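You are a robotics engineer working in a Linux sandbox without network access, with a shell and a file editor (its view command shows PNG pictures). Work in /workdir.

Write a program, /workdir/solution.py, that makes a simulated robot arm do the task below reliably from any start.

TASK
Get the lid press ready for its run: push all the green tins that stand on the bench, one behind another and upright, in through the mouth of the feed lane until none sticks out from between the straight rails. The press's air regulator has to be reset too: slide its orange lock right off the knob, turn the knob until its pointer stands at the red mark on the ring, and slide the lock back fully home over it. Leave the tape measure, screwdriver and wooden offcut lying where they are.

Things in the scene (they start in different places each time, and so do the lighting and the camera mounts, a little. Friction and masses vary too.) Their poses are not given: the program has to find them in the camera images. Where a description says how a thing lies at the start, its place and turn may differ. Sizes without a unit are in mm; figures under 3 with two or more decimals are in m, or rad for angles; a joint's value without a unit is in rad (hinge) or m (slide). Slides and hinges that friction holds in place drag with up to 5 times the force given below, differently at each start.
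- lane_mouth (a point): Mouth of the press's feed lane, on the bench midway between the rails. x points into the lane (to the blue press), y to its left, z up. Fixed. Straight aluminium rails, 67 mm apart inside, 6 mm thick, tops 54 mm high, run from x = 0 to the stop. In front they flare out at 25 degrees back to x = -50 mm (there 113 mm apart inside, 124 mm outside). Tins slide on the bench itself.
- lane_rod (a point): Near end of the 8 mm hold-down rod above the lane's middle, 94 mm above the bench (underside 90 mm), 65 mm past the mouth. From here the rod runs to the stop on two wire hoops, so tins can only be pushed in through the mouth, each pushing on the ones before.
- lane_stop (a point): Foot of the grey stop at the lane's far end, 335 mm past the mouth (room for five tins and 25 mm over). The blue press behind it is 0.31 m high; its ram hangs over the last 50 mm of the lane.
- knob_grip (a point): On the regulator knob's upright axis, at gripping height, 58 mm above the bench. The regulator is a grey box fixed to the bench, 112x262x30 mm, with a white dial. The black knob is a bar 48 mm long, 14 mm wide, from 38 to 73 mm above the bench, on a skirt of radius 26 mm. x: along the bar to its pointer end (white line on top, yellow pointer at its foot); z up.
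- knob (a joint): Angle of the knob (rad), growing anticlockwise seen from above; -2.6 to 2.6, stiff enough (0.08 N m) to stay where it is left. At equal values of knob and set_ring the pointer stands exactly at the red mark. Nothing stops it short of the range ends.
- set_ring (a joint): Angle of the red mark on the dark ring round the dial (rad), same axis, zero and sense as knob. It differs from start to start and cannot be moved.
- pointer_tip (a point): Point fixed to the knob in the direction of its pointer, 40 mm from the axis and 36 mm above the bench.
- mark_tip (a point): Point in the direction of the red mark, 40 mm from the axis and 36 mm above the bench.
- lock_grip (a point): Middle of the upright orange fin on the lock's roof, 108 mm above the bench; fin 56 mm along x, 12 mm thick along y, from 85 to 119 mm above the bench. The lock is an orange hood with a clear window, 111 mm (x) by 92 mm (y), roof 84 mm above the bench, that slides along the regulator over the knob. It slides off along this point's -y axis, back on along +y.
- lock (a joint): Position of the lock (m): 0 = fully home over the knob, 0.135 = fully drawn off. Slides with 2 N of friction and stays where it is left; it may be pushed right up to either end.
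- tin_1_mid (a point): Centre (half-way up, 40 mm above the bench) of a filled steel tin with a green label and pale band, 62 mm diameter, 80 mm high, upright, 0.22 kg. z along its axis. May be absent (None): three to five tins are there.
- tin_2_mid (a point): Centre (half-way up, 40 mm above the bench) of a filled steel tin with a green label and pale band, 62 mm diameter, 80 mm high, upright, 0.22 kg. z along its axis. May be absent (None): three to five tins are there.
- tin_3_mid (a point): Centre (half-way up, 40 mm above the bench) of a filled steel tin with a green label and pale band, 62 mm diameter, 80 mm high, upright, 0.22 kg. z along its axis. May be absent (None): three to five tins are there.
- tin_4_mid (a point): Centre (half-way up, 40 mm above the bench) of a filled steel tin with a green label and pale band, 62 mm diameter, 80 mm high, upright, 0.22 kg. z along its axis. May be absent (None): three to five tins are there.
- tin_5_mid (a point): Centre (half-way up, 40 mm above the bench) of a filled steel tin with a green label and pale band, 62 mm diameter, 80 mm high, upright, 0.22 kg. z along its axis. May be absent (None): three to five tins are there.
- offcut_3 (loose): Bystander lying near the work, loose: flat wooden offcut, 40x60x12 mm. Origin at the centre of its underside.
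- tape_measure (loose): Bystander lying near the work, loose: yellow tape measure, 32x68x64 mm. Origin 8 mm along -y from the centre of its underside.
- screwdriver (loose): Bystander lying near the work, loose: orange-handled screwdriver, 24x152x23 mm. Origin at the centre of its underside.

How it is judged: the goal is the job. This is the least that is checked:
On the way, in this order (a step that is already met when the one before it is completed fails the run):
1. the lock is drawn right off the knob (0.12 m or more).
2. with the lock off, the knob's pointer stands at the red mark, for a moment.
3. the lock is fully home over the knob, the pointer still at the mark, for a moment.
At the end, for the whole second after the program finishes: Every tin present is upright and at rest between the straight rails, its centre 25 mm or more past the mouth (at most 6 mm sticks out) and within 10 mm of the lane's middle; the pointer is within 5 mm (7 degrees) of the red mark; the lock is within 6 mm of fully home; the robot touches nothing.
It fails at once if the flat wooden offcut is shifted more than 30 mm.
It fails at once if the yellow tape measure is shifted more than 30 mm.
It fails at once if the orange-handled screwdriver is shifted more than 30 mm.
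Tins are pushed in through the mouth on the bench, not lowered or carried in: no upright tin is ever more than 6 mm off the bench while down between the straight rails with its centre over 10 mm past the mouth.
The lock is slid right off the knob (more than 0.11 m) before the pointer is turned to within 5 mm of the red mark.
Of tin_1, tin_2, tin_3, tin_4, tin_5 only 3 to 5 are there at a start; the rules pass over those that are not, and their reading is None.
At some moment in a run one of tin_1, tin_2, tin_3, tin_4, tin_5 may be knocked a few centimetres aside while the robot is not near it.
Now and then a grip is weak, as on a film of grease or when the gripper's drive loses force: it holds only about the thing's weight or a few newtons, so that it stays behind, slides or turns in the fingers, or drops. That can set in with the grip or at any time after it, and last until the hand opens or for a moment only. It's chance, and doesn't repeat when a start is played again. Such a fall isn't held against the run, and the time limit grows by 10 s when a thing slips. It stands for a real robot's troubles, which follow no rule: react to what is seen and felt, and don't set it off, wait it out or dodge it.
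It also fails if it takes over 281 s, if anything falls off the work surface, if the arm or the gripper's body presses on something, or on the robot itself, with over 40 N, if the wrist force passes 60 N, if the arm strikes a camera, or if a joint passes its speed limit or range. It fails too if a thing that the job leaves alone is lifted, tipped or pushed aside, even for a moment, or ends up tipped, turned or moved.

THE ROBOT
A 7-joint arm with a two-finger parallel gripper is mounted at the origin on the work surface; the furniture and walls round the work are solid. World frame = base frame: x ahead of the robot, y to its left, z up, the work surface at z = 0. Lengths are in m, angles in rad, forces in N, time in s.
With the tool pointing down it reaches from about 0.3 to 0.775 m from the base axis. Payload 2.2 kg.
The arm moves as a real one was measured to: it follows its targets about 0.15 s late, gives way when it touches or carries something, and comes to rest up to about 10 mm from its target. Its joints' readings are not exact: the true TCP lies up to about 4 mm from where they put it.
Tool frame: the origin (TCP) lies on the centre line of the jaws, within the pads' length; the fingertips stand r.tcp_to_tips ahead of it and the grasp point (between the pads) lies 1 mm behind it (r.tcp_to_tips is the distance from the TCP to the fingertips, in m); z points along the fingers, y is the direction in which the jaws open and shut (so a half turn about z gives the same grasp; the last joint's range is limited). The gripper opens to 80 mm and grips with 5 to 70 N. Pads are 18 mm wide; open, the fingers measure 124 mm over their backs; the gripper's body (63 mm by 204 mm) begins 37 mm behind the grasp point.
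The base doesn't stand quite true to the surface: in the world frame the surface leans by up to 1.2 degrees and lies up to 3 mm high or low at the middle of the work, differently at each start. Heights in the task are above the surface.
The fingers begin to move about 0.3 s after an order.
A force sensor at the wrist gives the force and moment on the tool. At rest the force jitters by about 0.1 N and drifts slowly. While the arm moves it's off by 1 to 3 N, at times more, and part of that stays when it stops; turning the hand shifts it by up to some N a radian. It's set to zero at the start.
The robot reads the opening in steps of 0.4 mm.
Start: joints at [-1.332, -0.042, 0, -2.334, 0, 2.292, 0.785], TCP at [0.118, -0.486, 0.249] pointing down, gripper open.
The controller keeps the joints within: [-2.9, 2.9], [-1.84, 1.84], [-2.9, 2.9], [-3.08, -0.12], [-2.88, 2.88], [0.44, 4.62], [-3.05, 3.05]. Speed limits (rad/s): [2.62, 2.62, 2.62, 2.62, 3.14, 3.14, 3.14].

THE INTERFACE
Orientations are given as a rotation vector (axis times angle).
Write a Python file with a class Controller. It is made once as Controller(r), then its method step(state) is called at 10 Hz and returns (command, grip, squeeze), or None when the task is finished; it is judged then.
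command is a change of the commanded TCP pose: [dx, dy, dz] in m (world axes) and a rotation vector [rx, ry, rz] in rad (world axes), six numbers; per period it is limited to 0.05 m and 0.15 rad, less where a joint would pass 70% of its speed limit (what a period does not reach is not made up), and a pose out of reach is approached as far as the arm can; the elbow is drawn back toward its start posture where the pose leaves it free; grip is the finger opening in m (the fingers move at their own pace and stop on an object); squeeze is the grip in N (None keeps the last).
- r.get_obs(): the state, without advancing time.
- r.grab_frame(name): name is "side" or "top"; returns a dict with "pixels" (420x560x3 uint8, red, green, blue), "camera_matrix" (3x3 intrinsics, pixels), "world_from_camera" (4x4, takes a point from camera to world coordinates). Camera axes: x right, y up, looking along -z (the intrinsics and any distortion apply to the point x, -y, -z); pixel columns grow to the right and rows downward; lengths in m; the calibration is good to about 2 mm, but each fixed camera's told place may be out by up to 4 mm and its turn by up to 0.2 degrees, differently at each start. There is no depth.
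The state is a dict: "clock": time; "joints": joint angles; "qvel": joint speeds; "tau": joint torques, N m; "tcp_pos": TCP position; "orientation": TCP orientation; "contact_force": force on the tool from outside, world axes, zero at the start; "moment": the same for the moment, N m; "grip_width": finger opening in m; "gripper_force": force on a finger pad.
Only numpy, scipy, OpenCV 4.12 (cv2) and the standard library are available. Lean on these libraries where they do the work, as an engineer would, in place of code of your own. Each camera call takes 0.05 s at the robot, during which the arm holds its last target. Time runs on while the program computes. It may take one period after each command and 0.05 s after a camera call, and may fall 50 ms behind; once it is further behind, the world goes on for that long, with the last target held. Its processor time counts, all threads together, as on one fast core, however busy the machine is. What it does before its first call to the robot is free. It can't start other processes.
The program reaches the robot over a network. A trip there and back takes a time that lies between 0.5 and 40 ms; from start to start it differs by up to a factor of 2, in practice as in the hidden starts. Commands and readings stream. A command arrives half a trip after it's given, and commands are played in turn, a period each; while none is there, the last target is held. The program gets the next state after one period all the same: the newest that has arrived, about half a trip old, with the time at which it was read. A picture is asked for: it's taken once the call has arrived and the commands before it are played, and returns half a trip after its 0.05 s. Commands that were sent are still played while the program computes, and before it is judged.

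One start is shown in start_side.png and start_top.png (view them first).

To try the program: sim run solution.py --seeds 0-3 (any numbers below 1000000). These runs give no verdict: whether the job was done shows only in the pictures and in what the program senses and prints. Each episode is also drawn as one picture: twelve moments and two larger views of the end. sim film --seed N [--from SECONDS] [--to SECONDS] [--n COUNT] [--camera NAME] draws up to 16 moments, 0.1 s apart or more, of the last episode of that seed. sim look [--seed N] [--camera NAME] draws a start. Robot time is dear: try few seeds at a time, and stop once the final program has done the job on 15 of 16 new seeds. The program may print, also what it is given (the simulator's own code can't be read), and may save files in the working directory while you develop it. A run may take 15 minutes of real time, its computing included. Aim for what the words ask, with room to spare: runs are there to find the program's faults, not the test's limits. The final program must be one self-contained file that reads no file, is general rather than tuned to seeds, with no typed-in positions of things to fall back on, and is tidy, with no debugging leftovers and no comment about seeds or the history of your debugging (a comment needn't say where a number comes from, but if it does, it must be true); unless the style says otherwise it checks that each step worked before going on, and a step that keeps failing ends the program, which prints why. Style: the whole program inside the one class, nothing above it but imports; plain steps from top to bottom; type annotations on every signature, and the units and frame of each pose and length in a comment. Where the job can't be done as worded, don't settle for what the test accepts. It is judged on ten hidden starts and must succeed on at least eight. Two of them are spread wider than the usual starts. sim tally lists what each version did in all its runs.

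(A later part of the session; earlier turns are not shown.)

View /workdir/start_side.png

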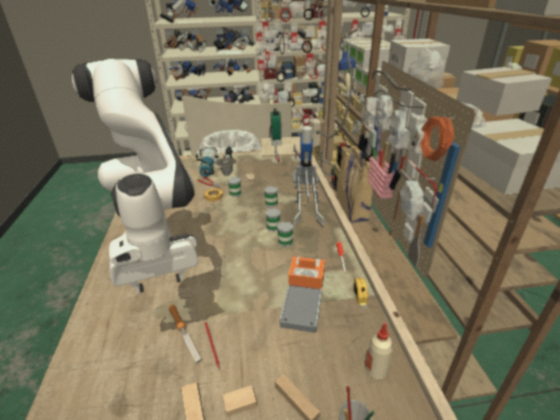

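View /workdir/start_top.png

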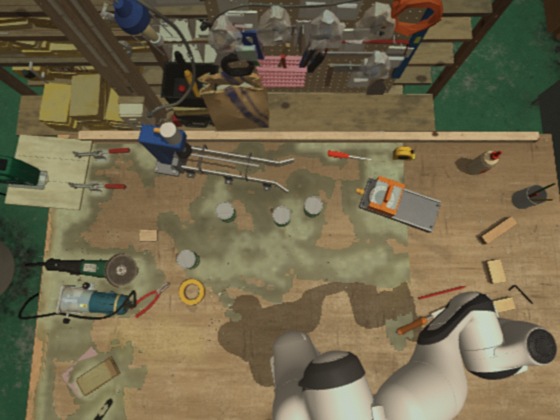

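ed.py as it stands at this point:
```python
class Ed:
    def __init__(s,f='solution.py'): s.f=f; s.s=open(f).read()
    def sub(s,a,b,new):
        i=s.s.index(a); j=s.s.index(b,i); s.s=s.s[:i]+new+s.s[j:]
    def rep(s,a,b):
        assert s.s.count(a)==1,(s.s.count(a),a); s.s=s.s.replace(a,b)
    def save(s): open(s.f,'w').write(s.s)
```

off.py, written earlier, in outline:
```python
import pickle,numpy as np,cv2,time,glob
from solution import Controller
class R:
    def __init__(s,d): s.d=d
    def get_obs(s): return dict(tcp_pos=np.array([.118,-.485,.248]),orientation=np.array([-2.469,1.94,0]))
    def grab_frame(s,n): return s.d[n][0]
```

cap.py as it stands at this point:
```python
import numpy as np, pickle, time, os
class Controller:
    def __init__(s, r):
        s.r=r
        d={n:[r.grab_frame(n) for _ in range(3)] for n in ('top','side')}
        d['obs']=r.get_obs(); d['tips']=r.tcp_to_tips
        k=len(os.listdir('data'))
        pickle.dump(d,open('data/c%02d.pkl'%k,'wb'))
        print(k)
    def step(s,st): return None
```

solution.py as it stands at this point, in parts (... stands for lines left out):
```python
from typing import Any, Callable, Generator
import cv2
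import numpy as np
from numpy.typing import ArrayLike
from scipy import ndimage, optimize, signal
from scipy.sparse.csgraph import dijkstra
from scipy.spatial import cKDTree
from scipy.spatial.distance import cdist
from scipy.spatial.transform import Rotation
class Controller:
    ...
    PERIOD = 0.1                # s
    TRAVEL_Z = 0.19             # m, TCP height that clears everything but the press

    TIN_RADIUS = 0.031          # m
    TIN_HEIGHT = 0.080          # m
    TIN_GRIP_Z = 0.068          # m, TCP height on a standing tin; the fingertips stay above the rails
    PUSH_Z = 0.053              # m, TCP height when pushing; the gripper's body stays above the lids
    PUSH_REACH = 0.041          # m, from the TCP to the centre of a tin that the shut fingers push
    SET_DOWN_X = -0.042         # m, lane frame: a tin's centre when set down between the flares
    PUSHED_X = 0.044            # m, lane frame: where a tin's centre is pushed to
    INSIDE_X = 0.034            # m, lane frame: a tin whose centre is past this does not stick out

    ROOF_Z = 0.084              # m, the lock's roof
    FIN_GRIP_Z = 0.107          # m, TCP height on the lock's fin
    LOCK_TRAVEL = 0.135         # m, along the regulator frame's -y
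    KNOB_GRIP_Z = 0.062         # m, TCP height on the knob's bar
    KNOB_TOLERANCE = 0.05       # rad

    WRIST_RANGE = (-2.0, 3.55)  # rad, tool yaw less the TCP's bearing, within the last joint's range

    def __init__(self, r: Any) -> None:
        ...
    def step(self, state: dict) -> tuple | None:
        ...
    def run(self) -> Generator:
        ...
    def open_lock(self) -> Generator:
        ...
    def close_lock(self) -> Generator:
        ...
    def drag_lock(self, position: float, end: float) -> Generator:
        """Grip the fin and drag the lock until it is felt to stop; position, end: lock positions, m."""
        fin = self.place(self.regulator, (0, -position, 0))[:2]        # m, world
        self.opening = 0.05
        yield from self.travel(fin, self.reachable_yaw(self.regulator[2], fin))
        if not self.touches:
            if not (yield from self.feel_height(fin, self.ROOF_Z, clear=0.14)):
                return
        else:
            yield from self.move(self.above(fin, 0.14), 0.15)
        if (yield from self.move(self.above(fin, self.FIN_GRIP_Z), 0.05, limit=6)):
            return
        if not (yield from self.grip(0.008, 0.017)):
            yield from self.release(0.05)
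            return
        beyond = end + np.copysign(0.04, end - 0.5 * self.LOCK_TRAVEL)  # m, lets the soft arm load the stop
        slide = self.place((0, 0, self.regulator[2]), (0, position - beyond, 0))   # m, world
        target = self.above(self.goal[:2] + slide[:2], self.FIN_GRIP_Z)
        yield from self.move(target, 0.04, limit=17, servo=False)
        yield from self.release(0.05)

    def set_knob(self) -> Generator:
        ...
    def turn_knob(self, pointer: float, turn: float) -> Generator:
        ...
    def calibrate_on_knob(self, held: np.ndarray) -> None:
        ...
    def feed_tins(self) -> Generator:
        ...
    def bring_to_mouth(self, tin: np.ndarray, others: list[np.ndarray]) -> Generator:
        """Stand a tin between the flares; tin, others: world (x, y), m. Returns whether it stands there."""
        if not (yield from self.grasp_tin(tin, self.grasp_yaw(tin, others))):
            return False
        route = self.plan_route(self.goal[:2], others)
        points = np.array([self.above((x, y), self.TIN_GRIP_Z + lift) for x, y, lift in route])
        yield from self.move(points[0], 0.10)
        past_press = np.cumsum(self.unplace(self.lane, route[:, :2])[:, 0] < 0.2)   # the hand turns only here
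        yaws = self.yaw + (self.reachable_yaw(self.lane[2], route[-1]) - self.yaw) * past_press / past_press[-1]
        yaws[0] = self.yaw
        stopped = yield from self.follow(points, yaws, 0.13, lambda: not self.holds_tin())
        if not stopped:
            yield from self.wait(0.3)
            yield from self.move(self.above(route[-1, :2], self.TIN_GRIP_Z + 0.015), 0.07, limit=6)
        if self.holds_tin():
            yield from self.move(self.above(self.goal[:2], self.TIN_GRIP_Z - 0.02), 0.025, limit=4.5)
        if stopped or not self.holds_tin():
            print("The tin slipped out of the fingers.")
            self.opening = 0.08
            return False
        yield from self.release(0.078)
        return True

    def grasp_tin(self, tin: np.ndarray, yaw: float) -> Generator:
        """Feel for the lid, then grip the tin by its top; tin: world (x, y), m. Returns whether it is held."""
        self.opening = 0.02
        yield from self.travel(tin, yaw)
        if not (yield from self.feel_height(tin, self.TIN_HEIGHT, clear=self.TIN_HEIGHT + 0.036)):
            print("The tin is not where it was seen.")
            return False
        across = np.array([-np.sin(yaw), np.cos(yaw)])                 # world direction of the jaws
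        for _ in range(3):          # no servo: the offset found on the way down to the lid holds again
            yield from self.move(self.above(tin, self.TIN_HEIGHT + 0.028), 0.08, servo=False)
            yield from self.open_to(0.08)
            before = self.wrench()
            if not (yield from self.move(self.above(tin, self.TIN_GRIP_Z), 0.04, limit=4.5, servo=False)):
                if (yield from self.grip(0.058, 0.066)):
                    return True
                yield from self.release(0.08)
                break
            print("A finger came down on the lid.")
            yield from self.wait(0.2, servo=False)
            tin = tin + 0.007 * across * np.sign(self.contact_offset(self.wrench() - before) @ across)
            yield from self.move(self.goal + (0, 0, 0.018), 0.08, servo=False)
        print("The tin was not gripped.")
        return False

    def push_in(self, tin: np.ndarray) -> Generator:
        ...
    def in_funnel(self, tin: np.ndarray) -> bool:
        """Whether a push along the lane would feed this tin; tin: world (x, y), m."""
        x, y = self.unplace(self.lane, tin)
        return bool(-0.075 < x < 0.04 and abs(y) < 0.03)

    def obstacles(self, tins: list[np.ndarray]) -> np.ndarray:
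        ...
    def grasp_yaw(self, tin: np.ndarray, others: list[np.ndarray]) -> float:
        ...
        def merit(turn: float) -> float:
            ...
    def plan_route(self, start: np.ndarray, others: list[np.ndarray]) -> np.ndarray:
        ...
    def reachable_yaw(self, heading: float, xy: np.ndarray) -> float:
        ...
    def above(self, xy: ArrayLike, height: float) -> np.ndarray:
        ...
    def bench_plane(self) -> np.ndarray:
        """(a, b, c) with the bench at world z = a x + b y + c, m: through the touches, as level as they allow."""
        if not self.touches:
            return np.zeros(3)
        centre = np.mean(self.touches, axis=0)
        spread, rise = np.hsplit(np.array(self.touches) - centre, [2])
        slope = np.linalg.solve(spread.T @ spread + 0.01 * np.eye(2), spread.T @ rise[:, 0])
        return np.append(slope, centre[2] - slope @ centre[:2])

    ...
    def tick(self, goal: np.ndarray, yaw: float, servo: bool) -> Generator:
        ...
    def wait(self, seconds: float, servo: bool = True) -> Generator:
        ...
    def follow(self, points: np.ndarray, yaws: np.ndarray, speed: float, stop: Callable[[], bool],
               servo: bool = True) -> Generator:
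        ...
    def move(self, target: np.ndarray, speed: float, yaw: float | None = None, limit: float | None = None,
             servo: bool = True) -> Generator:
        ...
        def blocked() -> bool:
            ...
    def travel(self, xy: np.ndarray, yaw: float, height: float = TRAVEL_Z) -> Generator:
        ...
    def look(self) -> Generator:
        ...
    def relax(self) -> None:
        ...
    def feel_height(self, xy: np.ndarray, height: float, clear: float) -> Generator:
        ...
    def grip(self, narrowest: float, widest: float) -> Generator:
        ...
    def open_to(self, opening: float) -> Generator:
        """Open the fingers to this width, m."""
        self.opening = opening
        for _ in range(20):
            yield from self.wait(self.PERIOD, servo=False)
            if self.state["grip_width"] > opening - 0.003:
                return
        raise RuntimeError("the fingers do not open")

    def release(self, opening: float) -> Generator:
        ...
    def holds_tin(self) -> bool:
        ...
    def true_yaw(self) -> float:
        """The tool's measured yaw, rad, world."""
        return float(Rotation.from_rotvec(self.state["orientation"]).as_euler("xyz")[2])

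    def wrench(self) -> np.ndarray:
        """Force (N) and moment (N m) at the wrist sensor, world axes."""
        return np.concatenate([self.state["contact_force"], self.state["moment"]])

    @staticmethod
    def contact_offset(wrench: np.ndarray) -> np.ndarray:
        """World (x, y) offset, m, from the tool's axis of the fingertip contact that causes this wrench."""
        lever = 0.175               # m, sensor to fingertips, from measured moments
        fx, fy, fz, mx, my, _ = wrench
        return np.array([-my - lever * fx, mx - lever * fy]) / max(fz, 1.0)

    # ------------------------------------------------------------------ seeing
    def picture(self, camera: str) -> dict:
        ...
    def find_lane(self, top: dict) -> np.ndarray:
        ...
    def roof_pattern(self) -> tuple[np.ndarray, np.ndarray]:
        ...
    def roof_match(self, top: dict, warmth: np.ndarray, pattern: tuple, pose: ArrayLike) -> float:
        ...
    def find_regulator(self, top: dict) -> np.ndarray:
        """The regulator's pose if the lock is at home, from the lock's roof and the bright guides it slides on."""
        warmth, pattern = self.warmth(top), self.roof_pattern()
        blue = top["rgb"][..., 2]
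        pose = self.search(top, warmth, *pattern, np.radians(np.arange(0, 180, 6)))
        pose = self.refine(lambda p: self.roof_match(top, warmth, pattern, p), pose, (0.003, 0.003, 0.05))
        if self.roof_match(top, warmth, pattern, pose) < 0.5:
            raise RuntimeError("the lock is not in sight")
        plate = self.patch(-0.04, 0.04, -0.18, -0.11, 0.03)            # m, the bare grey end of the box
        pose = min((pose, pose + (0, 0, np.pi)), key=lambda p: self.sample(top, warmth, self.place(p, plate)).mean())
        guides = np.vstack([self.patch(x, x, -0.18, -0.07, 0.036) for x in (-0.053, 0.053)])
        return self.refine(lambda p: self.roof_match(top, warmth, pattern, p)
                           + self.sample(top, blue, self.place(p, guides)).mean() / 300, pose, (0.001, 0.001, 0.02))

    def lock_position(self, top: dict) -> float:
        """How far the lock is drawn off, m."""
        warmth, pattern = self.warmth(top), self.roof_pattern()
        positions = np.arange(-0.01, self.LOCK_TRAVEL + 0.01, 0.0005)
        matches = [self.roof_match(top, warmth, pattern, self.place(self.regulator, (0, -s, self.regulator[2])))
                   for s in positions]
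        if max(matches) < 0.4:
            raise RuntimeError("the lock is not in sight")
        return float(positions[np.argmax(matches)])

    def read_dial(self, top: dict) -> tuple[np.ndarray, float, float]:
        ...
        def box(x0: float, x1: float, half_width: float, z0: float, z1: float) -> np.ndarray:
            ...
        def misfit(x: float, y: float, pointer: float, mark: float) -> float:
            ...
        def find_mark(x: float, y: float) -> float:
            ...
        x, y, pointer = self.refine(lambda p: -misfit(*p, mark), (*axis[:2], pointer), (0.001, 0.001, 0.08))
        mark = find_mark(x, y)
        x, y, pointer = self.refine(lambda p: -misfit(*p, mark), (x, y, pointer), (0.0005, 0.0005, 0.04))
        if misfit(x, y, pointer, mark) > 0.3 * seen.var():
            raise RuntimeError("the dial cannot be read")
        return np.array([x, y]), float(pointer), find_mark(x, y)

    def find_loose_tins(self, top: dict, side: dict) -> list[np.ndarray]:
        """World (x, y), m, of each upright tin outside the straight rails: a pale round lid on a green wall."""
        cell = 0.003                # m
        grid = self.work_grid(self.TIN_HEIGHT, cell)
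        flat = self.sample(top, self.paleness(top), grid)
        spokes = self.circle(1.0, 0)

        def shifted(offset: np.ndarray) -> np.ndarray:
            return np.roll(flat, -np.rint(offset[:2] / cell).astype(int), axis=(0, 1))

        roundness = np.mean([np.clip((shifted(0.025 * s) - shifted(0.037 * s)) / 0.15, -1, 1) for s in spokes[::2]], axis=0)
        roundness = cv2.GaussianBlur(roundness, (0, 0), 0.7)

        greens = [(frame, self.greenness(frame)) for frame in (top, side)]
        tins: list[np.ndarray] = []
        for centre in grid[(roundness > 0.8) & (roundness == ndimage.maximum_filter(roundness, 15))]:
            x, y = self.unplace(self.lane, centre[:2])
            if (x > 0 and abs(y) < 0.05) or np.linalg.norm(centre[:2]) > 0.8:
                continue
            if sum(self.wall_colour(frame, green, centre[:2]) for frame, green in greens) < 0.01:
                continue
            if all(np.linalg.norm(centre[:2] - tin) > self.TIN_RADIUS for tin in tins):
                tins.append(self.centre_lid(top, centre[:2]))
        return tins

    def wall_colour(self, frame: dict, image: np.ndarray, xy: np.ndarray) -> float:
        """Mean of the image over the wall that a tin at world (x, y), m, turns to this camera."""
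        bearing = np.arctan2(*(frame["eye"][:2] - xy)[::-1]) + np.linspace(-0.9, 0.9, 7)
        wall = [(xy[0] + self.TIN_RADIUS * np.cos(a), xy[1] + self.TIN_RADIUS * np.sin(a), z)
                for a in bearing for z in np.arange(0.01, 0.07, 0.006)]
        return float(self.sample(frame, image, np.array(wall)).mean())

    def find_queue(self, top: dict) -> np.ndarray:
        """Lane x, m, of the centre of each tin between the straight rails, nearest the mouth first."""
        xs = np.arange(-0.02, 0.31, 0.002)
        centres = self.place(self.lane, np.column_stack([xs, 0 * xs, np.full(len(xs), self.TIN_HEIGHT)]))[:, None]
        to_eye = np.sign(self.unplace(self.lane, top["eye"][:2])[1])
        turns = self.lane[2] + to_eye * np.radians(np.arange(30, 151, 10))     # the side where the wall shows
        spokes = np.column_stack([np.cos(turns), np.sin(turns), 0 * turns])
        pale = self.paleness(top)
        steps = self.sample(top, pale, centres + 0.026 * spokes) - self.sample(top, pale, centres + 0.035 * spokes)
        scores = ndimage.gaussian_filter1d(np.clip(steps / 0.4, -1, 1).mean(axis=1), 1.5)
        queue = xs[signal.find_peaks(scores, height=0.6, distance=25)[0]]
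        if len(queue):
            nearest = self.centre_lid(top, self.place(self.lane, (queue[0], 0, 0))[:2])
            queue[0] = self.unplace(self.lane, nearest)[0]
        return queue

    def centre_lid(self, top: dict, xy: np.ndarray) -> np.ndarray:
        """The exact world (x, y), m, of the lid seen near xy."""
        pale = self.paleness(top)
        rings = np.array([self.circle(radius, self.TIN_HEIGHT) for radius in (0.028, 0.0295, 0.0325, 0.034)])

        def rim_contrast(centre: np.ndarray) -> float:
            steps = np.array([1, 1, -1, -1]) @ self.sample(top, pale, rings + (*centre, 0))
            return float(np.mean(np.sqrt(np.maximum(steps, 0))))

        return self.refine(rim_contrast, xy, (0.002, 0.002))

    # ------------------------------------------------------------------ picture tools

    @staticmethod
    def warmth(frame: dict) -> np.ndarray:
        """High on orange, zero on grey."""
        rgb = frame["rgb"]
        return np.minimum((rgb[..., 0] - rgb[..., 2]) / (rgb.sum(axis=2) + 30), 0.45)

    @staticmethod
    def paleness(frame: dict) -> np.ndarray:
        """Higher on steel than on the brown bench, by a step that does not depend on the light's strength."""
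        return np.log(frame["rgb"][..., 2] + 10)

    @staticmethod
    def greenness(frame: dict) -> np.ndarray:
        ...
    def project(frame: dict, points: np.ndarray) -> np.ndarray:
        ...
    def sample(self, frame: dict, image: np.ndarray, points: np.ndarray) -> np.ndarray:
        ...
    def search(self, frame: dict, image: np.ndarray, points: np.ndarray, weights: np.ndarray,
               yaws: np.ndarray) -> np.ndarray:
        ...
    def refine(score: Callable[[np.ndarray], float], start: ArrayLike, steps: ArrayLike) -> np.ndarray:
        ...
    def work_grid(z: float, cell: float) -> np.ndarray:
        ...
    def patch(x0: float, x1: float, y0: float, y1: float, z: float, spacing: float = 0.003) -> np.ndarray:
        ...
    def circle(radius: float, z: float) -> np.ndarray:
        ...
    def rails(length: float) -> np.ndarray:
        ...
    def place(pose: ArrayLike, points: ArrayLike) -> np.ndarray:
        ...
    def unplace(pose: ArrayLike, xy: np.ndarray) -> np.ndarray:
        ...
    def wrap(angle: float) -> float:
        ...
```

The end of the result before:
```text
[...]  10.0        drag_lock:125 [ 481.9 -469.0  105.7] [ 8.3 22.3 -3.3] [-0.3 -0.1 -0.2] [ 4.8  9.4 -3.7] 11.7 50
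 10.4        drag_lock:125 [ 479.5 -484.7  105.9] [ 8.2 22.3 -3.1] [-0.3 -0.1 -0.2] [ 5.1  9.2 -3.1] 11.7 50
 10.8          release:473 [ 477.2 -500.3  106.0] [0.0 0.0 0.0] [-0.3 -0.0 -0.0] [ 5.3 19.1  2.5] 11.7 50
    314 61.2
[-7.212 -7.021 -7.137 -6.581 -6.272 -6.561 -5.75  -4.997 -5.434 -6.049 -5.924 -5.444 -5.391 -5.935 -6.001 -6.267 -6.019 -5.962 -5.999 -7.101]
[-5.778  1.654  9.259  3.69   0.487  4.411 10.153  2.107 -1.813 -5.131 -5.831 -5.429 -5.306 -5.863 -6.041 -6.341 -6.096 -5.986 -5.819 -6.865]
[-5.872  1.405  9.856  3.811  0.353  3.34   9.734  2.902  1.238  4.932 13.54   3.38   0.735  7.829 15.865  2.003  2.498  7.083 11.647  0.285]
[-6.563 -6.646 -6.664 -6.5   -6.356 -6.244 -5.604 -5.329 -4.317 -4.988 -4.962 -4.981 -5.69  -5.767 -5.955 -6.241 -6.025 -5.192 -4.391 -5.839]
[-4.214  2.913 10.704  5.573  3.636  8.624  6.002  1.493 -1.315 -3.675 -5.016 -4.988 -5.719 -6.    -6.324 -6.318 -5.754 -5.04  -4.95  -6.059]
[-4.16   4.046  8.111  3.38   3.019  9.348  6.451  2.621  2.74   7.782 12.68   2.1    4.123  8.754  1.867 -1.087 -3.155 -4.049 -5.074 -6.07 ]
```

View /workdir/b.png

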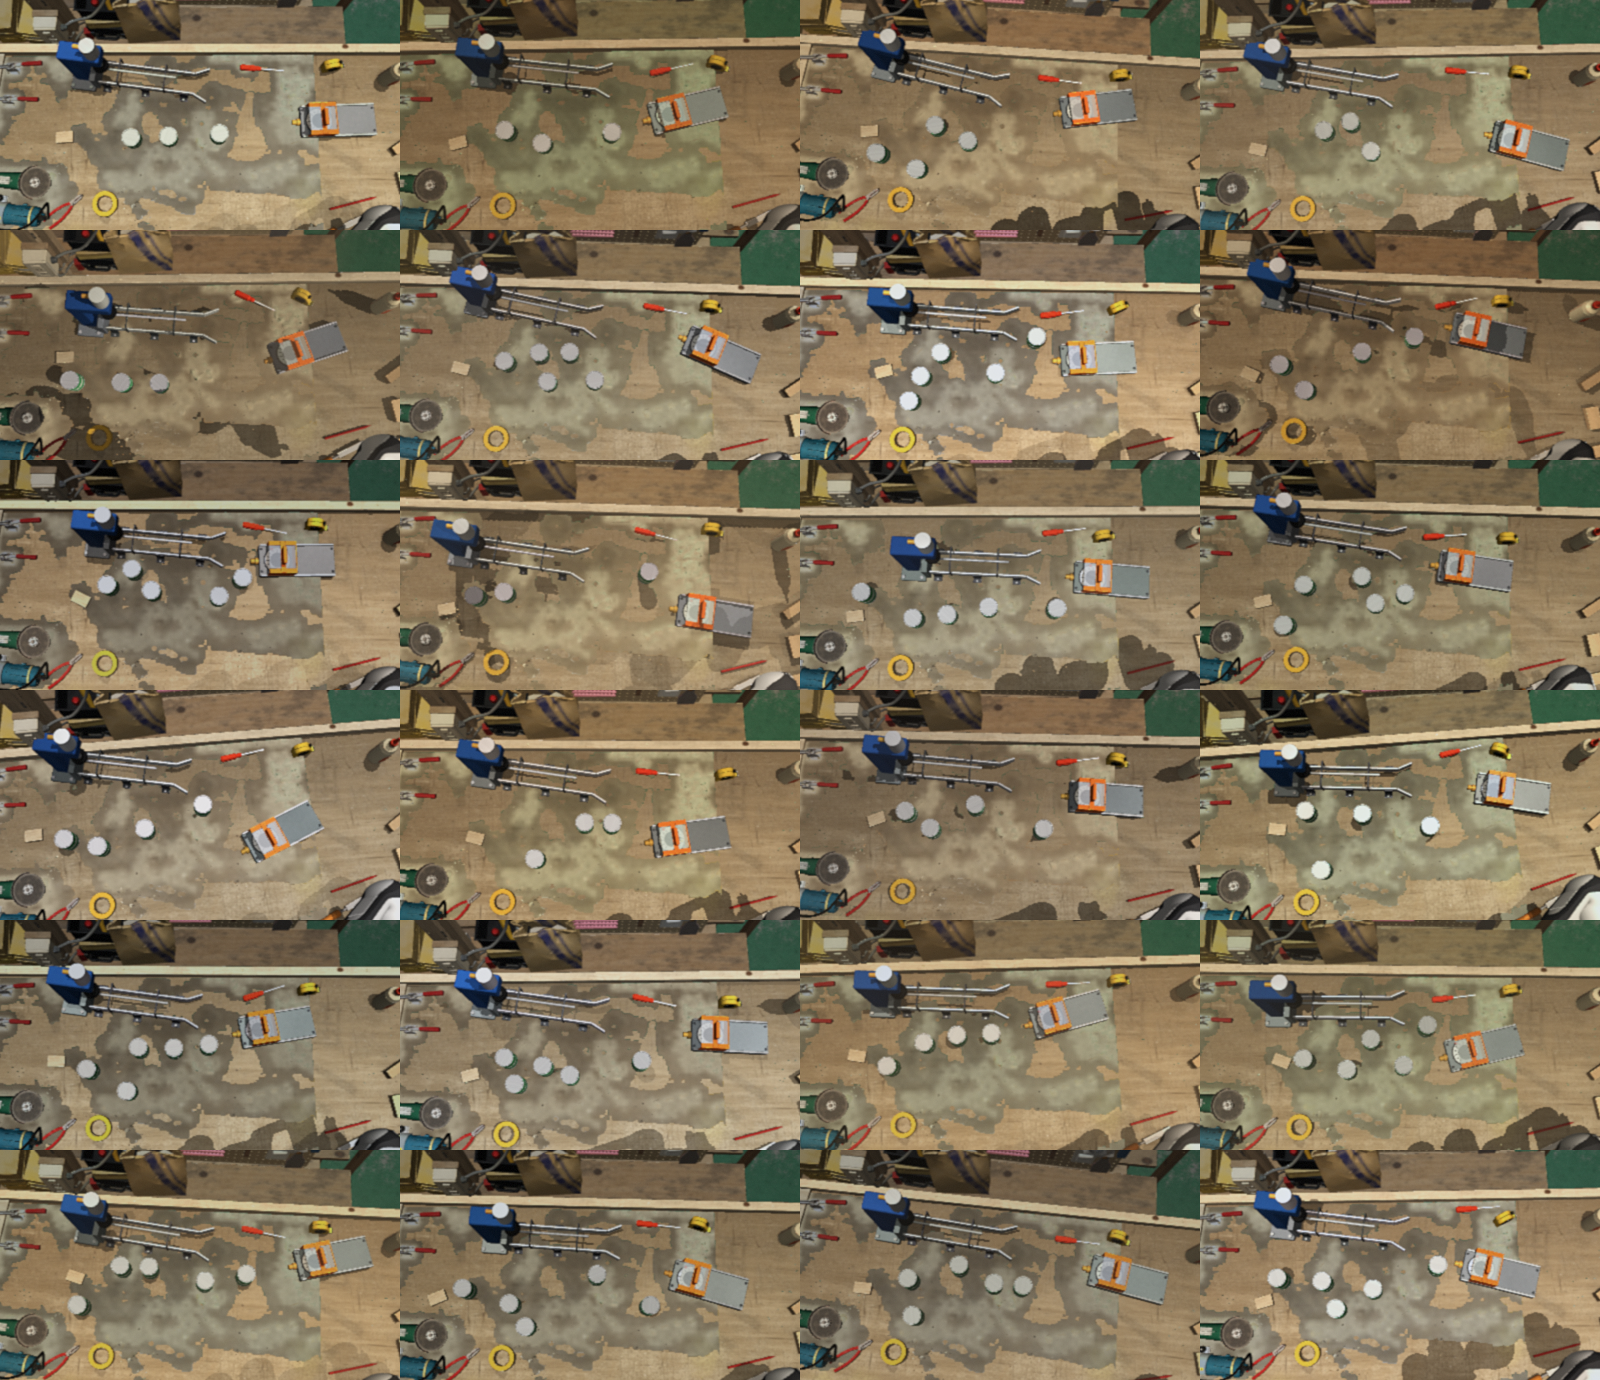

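```bash
cd /workdir; python3 - <<'E'
from ed import Ed
e=Ed()
e.sub("    def find_loose_tins","    # ------------------------------------------------------------------ picture tools",'''    def find_loose_tins(self, top: dict, side: dict) -> list[np.ndarray]:
        """World (x, y), m, of each upright tin outside the straight rails: a round steel lid on a green wall."""
        cell = 0.003                # m
        grid = self.work_grid(self.TIN_HEIGHT, cell)
        flat = np.array([self.sample(top, cue, grid) for cue in self.steel_cues(top)])

        def shifted(offset: np.ndarray) -> np.ndarray:
            return np.roll(flat, -np.rint(offset[:2] / cell).astype(int), axis=(1, 2))

        steps = [(shifted(0.025 * spoke) - shifted(0.037 * spoke)).max(axis=0) for spoke in self.circle(1.0, 0)[::2]]
        roundness = cv2.GaussianBlur(np.clip(steps, -1, 1).mean(axis=0), (0, 0), 0.7)
        peaks = (roundness > 0.6) & (roundness == ndimage.maximum_filter(roundness, 15))
        greens = [(frame, self.greenness(frame)) for frame in (top, side)]
        tins: list[np.ndarray] = []
        for xy, lid in sorted(zip(grid[peaks][:, :2], roundness[peaks]), key=lambda peak: -peak[1]):
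            x, y = self.unplace(self.lane, xy)
            if (x > 0 and abs(y) < 0.05) or any(np.linalg.norm(xy - tin) < 0.05 for tin in tins):
                continue
            walls = [self.wall_colour(frame, green, xy, 0.01) for frame, green in greens]
            DBG.append((xy,lid,walls))
            if min(walls) > 0.015 or (lid > 0.9 and sum(walls) > 0.01):     # a clear lid needs less green
                tins.append(self.centre_lid(top, xy))
        return tins

    def find_queue(self, top: dict) -> np.ndarray:
        """Lane x, m, of the centre of each tin between the straight rails, nearest the mouth first."""
        xs = np.arange(-0.05, 0.335, 0.002)
        centres = self.place(self.lane, np.column_stack([xs, 0 * xs, 0 * xs]))[:, :2]
        green = self.greenness(top)
        walls = ndimage.gaussian_filter1d([self.wall_colour(top, green, xy, 0.058) for xy in centres], 2)
        found = signal.find_peaks(walls, height=0, prominence=0.012, distance=22)[0]
        queue = xs[found]
        if len(queue):
            queue[0] = self.unplace(self.lane, self.centre_lid(top, centres[found[0]]))[0]
        return queue

    def wall_colour(self, frame: dict, image: np.ndarray, xy: np.ndarray, lowest: float) -> float:
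        """Mean of the image over the wall that a tin at world (x, y) turns to this camera, from height lowest up; m."""
        toward = frame["eye"][:2] - xy
        bearings, heights = np.meshgrid(np.arctan2(toward[1], toward[0]) + np.linspace(-0.9, 0.9, 7),
                                        np.arange(lowest, 0.07, 0.005))
        wall = np.stack([xy[0] + self.TIN_RADIUS * np.cos(bearings), xy[1] + self.TIN_RADIUS * np.sin(bearings),
                         heights], axis=-1)
        return float(self.sample(frame, image, wall).mean())

    def centre_lid(self, top: dict, xy: np.ndarray) -> np.ndarray:
        """The exact world (x, y), m, of the lid seen near xy."""
        cues = self.steel_cues(top)
        rings = np.array([self.circle(radius, self.TIN_HEIGHT) for radius in (0.028, 0.0295, 0.0325, 0.034)])

        def rim_contrast(centre: np.ndarray) -> float:
            steps = [np.array([1, 1, -1, -1]) @ self.sample(top, cue, rings + (*centre, 0)) for cue in cues]
            return float(np.mean(np.sqrt(np.maximum(np.max(steps, axis=0), 0))))

        start = max(xy + self.patch(-0.012, 0.012, -0.012, 0.012, 0, 0.003)[:, :2], key=rim_contrast)
        return self.refine(rim_contrast, start, (0.001, 0.001))

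''')
e.sub("    def paleness","    @staticmethod\n    def greenness",'''    def steel_cues(frame: dict) -> list[np.ndarray]:
        """Two images that step up by 1 or more from bench to lid: paleness, and greyness, which holds in shadow."""
        red, _, blue = np.moveaxis(np.log(frame["rgb"] + 10), 2, 0)
        return [blue / 0.15, np.minimum(blue - red, 0.05) / 0.1]

''')
e.sub("        if not self.touches:\n            if not (yield from self.feel_height(fin","        beyond =",'''        if self.touches:
            yield from self.move(self.above(fin, 0.145), 0.12)
            if (yield from self.move(self.above(fin, self.FIN_GRIP_Z), 0.05, limit=6)):
                return
        elif (yield from self.feel_height(fin, self.ROOF_Z, clear=0.145)):
            yield from self.move(self.above(fin, self.FIN_GRIP_Z + 0.003), 0.06, servo=False)
        else:
            return
        if not (yield from self.grip(0.008, 0.017)):
            yield from self.release(0.05)
            return
        self.relax()
''')
e.rep("""        matches = [self.roof_match(top, warmth, pattern, self.place(self.regulator, (0, -s, self.regulator[2])))
                   for s in positions]
""","""        roofs = [self.place(self.regulator, (0, self.ROOF_Y - position, 0))[:2] for position in positions]
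        matches = [self.roof_match(top, warmth, pattern, (*roof, self.regulator[2])) for roof in roofs]
""")
e.rep("    FIN_GRIP_Z =","    ROOF_Y = -0.002             # m, regulator frame: where the top camera sees the roof's middle at home\n    FIN_GRIP_Z =")
e.rep("PUSH_REACH = 0.041","PUSH_REACH = 0.040"); e.rep("PUSHED_X = 0.044","PUSHED_X = 0.046")
e.rep("abs(y) < 0.03)","abs(y) < 0.02)")
e.rep("self.TIN_GRIP_Z - 0.02), 0.025","self.TIN_GRIP_Z - 0.012), 0.025")
e.rep("self.release(0.078)","self.release(0.077)")
e.rep("self.grip(0.058, 0.066)","self.grip(0.0595, 0.065)")
e.rep('''        raise RuntimeError("the fingers do not open")\n''','')
e.save()
E
cat > tt.py <<'E'
from off import *
import solution
N=[3,5,4,4,4,3,4,3,3,4,3,3,4,3,4,3, 3,3,4,3,3,5,5,4,5,3,5,4,4,3,4,4,5,4,4,4,5,4,4,5]
acc=[];rej=[];o=[]
for k,n in enumerate(N):
    solution.DBG=D=[]
    c=mk(pickle.load(open('data/c%02d.pkl'%k,'rb'))); t=c.picture('top'); T=c.find_loose_tins(t,c.picture('side')); q=c.find_queue(t)
    b=t['rgb'][...,2]; ridges=np.minimum(cv2.morphologyEx(b,cv2.MORPH_TOPHAT,np.ones((5,5),np.uint8)),60)
    print(k,n,len(T),q,c.lane,c.regulator,'%.2f %.2f'%(c.roof_match(t,c.warmth(t),c.roof_pattern(),c.regulator),np.mean(c.sample(t,ridges,c.place(c.lane,c.rails(.25)))>15)),'' if n==len(T) else 'BAD')
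    for xy,l,w in D: (acc if any(np.linalg.norm(xy-x)<.02 for x in T) else rej).append((k,*xy,l,*w))
    for x in T:
        X,Y=np.mgrid[.045:-.045:90j,.045:-.045:90j]; uv=c.project(t,np.stack([X+x[0],Y+x[1],X*0+.08],-1)).astype(np.float32)
        im=cv2.remap(t['rgb'].astype(np.uint8),uv[...,0],uv[...,1],cv2.INTER_CUBIC)[...,::-1].copy()
        for a in np.arange(12)*np.pi/6: cv2.circle(im,(round(44.5+31*np.cos(a)),round(44.5+31*np.sin(a))),1,(0,0,255),-1)
        o.append(im)
o+=[o[0]*0]*(-len(o)%18); cv2.imwrite('a.png',np.vstack([np.hstack(o[i:i+18]) for i in range(0,len(o),18)]))
acc=np.array(acc);rej=np.array(rej)
print(acc[np.argsort(acc[:,3])[:6]]);print(acc[np.argsort(acc[:,4:].min(1))[:6]]);print('rej');print(rej[np.argsort(-rej[:,4:].min(1))[:8]]); r=rej[rej[:,4:].sum(1)>-.01];print(r[np.argsort(-r[:,3])[:8]])
for fn in glob.glob('runs/r_0.629_0.495.pkl')+['runs/r_0.630_0.578.pkl']:
    log,pics,c.lane,reg=pickle.load(open(fn,'rb'))
    for t in [pics[i-1][2] for i,p in enumerate(pics) if p[1]=='side'][:6]: t['rgb']=t['rgb'].astype(np.float32); print(c.find_queue(t),end='')
E
OMP_NUM_THREADS=1 python3 tt.py
```

View /workdir/a.png

```text
0 3 3 [] [0.639 0.046 1.358] [ 0.549 -0.36   0.06 ] 0.81 1.00 
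1 5 5 [] [0.627 0.087 1.565] [ 0.491 -0.367  6.141] 0.80 0.99 
2 4 4 [] [0.63  0.049 1.376] [ 0.575 -0.357  5.894] 0.74 0.88 
3 4 4 [] [0.62  0.024 1.489] [ 0.403 -0.36   5.774] 0.79 0.99 
4 4 4 [] [0.639 0.061 1.376] [ 0.515 -0.243  6.051] 0.81 0.99 
5 3 3 [] [0.638 0.077 1.417] [ 0.428 -0.288  5.827] 0.81 0.99 
6 4 4 [] [0.616 0.06  1.445] [ 0.573 -0.188  0.181] 0.82 0.99 
7 3 3 [] [0.638 0.085 1.408] [ 0.475 -0.313  0.041] 0.83 0.99 
8 3 3 [] [ 0.619 -0.017  1.534] [ 0.478 -0.369  6.181] 0.76 0.99 
9 4 4 [] [0.647 0.045 1.532] [ 0.536 -0.163  0.311] 0.80 0.99 
10 3 3 [] [0.644 0.044 1.391] [ 0.569 -0.36   0.108] 0.81 0.99 
11 3 3 [] [0.616 0.059 1.369] [ 0.549 -0.319  6.04 ] 0.78 0.99 
12 4 4 [] [0.626 0.09  1.399] [ 0.387 -0.299  6.037] 0.83 1.00 
13 3 3 [] [0.644 0.081 1.416] [ 0.423 -0.244  6.068] 0.85 1.00 
14 4 4 [] [0.648 0.007 1.554] [ 0.56  -0.289  0.185] 0.81 0.99 
15 3 3 [] [0.635 0.081 1.367] [ 0.501 -0.389  6.071] 0.77 0.99 
16 3 3 [] [0.633 0.053 1.44 ] [ 0.501 -0.39   0.042] 0.79 1.00 
17 3 3 [] [0.637 0.041 1.436] [ 0.511 -0.215  0.224] 0.86 0.99 
18 4 4 [] [0.63  0.078 1.377] [ 0.566 -0.243  0.184] 0.82 0.98 
19 3 3 [] [0.631 0.091 1.372] [ 0.437 -0.358  5.999] 0.81 1.00 
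20 3 3 [] [ 0.596 -0.004  1.479] [ 0.496 -0.316  0.296] 0.83 0.99 
21 5 5 [] [0.644 0.071 1.382] [ 0.555 -0.359  5.891] 0.75 0.97 
22 5 5 [] [0.627 0.018 1.504] [ 0.501 -0.249  0.06 ] 0.83 0.99 
23 4 4 [] [0.639 0.068 1.385] [ 0.58  -0.253  6.095] 0.78 1.00 
24 5 5 [] [0.607 0.011 1.47 ] [ 0.566 -0.233  0.017] 0.78 1.00 
25 3 3 [] [0.56  0.11  1.445] [ 0.398 -0.325  6.146] 0.85 0.99 
26 5 5 [] [ 0.56  -0.066  1.517] [ 0.518 -0.305  6.2  ] 0.82 0.99 
27 4 5 [] [0.64  0.048 1.431] [ 0.55  -0.196  6.163] 0.79 0.99 BAD
28 4 4 [] [0.642 0.089 1.369] [ 0.392 -0.207  0.395] 0.87 0.99 
29 3 3 [] [0.618 0.054 1.426] [ 0.429 -0.213  0.136] 0.87 1.00 
30 4 4 [] [0.627 0.037 1.495] [ 0.549 -0.281  6.238] 0.79 1.00 
31 4 4 [] [0.62  0.021 1.463] [ 0.551 -0.33   6.051] 0.68 0.99 
32 5 5 [] [0.625 0.073 1.431] [ 0.555 -0.194  0.172] 0.81 0.99 
33 4 5 [] [0.631 0.065 1.417] [ 0.552 -0.346  6.229] 0.80 0.99 BAD
34 4 4 [] [0.629 0.036 1.504] [ 0.566 -0.163  0.248] 0.81 1.00 
35 4 5 [] [0.627 0.058 1.566] [ 0.476 -0.214  0.24 ] 0.88 0.99 BAD
36 5 5 [] [0.62  0.052 1.452] [ 0.576 -0.366  0.249] 0.80 1.00 
37 4 5 [] [0.628 0.016 1.52 ] [ 0.502 -0.283  6.036] 0.81 1.00 BAD
38 4 5 [] [0.634 0.049 1.504] [ 0.559 -0.345  6.135] 0.79 0.99 BAD
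39 5 5 [] [0.634 0.061 1.425] [ 0.496 -0.255  6.033] 0.82 0.99 
[[35.     0.422  0.014  0.996  0.014  0.072]
 [38.     0.344  0.305  0.998  0.012  0.069]
 [ 5.     0.434  0.047  0.998  0.021  0.076]
 [21.     0.425  0.035  0.999  0.001  0.074]
 [20.     0.407  0.443  0.999  0.089  0.076]
 [17.     0.446 -0.004  0.999  0.01   0.086]]
[[10.     0.464 -0.028  0.999 -0.001  0.02 ]
 [21.     0.425  0.035  0.999  0.001  0.074]
 [11.     0.395  0.221  0.999  0.005  0.055]
 [35.     0.407  0.2    0.999  0.009  0.07 ]
 [17.     0.446 -0.004  0.999  0.01   0.086]
 [38.     0.344  0.305  0.998  0.012  0.069]]
rej
[[11.     0.527 -0.46   0.606  0.009  0.012]
 [ 7.     0.503 -0.448  0.605  0.007  0.007]
 [ 8.     0.626 -0.334  0.63   0.001  0.007]
 [34.     0.629 -0.331  0.61  -0.     0.005]
 [30.     0.563 -0.43   0.609 -0.001 -0.   ]
 [21.     0.515 -0.499  0.601 -0.002  0.001]
 [16.     0.53  -0.535  0.611 -0.002  0.004]
 [ 9.     0.638 -0.328  0.69  -0.002  0.001]]
[[33.     0.299  0.665  0.95  -0.013  0.003]
 [32.     0.296  0.671  0.949 -0.009  0.001]
 [20.     0.311  0.671  0.939  0.009 -0.01 ]
 [35.     0.437  0.419  0.847 -0.022  0.032]
 [39.     0.626 -0.334  0.766 -0.005  0.004]
 [16.     0.254  0.674  0.762  0.006 -0.009]
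 [ 8.     0.203  0.59   0.717 -0.007  0.009]
 [ 9.     0.638 -0.328  0.69  -0.002  0.001]]
[][0.041][0.04  0.102][0.04  0.102 0.164][0.04  0.102 0.164 0.226][0.041 0.104 0.166 0.226 0.288][][0.041][0.041 0.098][0.04  0.102 0.156][0.04  0.098 0.164 0.216][0.04  0.098 0.164 0.216]
```

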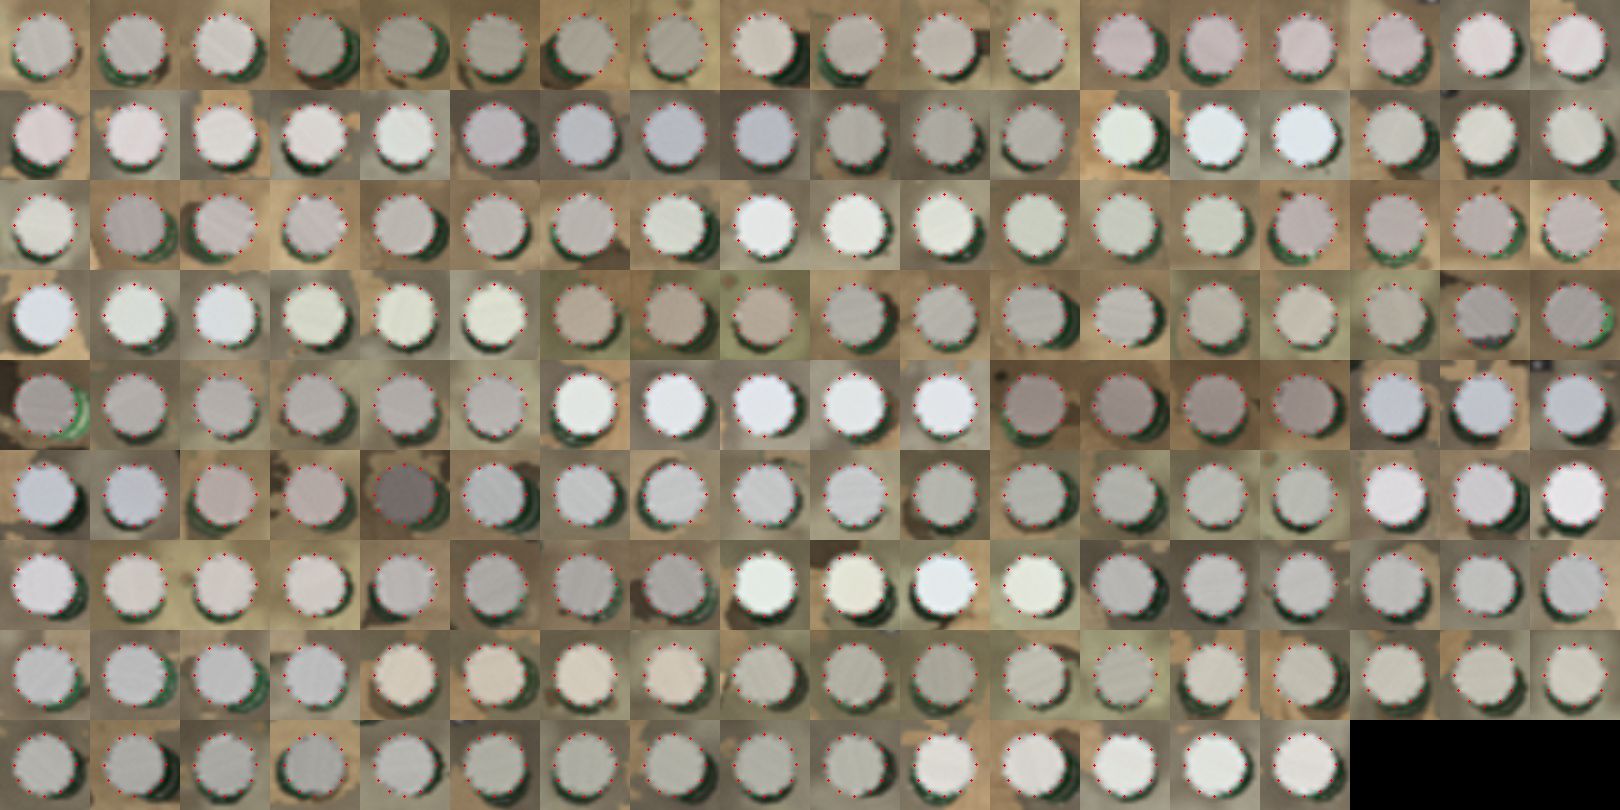

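```bash
cd /workdir; python3 - <<'E'
from ed import Ed
e=Ed()
e.sub("    @staticmethod\n    def greenness","    @staticmethod\n    def project",'''    def greenness(self, frame: dict) -> np.ndarray:
        """Positive on green, negative on the bench; the regulator's grey plate gives the light's colour."""
        plate = self.place(self.regulator, self.plate())
        red, green, blue = (channel / np.median(self.sample(frame, channel, plate))
                            for channel in np.moveaxis(frame["rgb"], 2, 0))
        return (green - np.maximum(red, blue)) / (red + green + blue + 0.15)

''')
e.rep('''        plate = self.patch(-0.04, 0.04, -0.18, -0.11, 0.03)            # m, the bare grey end of the box
        pose = min((pose, pose + (0, 0, np.pi)), key=lambda p: self.sample(top, warmth, self.place(p, plate)).mean())
''','''        pose = min((pose, pose + (0, 0, np.pi)),
                   key=lambda p: self.sample(top, warmth, self.place(p, self.plate())).mean())
''')
e.rep("    @staticmethod\n    def place(",'''    def plate(self) -> np.ndarray:
        """Points, m, regulator frame, on the grey end of the box that is bare while the lock is at home."""
        return self.patch(-0.04, 0.04, -0.175, -0.11, 0.03)

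    @staticmethod
    def place(''')
e.save()
e=Ed('tt.py'); e.rep("3,3,4,3,3,5,5,4,5,3,5,4,4,3,4,4,5,4,4,4,5,4,4,5]","3,3,4,3,3,5,5,4,5,3,5,5,4,3,4,4,5,5,4,5,5,5,5,5]"); e.rep("c.lane,reg=","c.lane,c.regulator="); e.rep("    print(k,n,len(T),q,","    if n!=len(T) or len(q): print(k,n,len(T),q,"); e.save()
E
OMP_NUM_THREADS=1 python3 tt.py
```

```text
8 3 4 [] [ 0.619 -0.017  1.534] [ 0.478 -0.369  6.181] 0.76 0.99 BAD
[[ 8.     0.626 -0.334  0.63   0.017  0.017]
 [35.     0.422  0.014  0.996  0.004  0.055]
 [38.     0.344  0.305  0.998 -0.005  0.048]
 [ 5.     0.434  0.047  0.998  0.034  0.077]
 [21.     0.425  0.035  0.999 -0.001  0.064]
 [20.     0.407  0.443  0.999  0.091  0.071]]
[[11.     0.395  0.221  0.999 -0.014  0.039]
 [38.     0.344  0.305  0.998 -0.005  0.048]
 [22.     0.572 -0.094  1.     0.037 -0.002]
 [21.     0.425  0.035  0.999 -0.001  0.064]
 [35.     0.407  0.2    0.999 -0.001  0.054]
 [10.     0.464 -0.028  0.999  0.001  0.018]]
rej
[[ 5.     0.62  -0.331  0.613  0.013  0.012]
 [ 8.     0.335 -0.259  0.605  0.01   0.01 ]
 [ 8.     0.29  -0.334  0.684  0.006  0.008]
 [ 8.     0.227  0.557  0.608  0.01   0.005]
 [ 8.     0.389  0.185  0.619  0.004  0.023]
 [ 5.     0.332 -0.256  0.651  0.006  0.004]
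 [ 5.     0.422 -0.022  0.618  0.003  0.012]
 [ 5.     0.287 -0.331  0.698  0.002  0.002]]
[[20.     0.311  0.671  0.939  0.012 -0.021]
 [16.     0.254  0.674  0.762  0.006 -0.013]
 [ 5.     0.206  0.59   0.747  0.    -0.006]
 [ 5.     0.296  0.344  0.735  0.006 -0.012]
 [ 8.     0.575  0.167  0.723 -0.009  0.001]
 [ 8.     0.299  0.347  0.723  0.011 -0.014]
 [ 8.     0.203  0.59   0.717  0.002  0.001]
 [ 8.     0.254  0.674  0.711  0.011 -0.006]]
[][0.041][0.04  0.102][0.04  0.102 0.164][0.04  0.102 0.164 0.226][0.041 0.104 0.164 0.226 0.288][][0.041][0.041 0.098][0.04  0.102 0.156][0.04  0.098 0.164 0.216][0.04  0.098 0.164 0.216]
```

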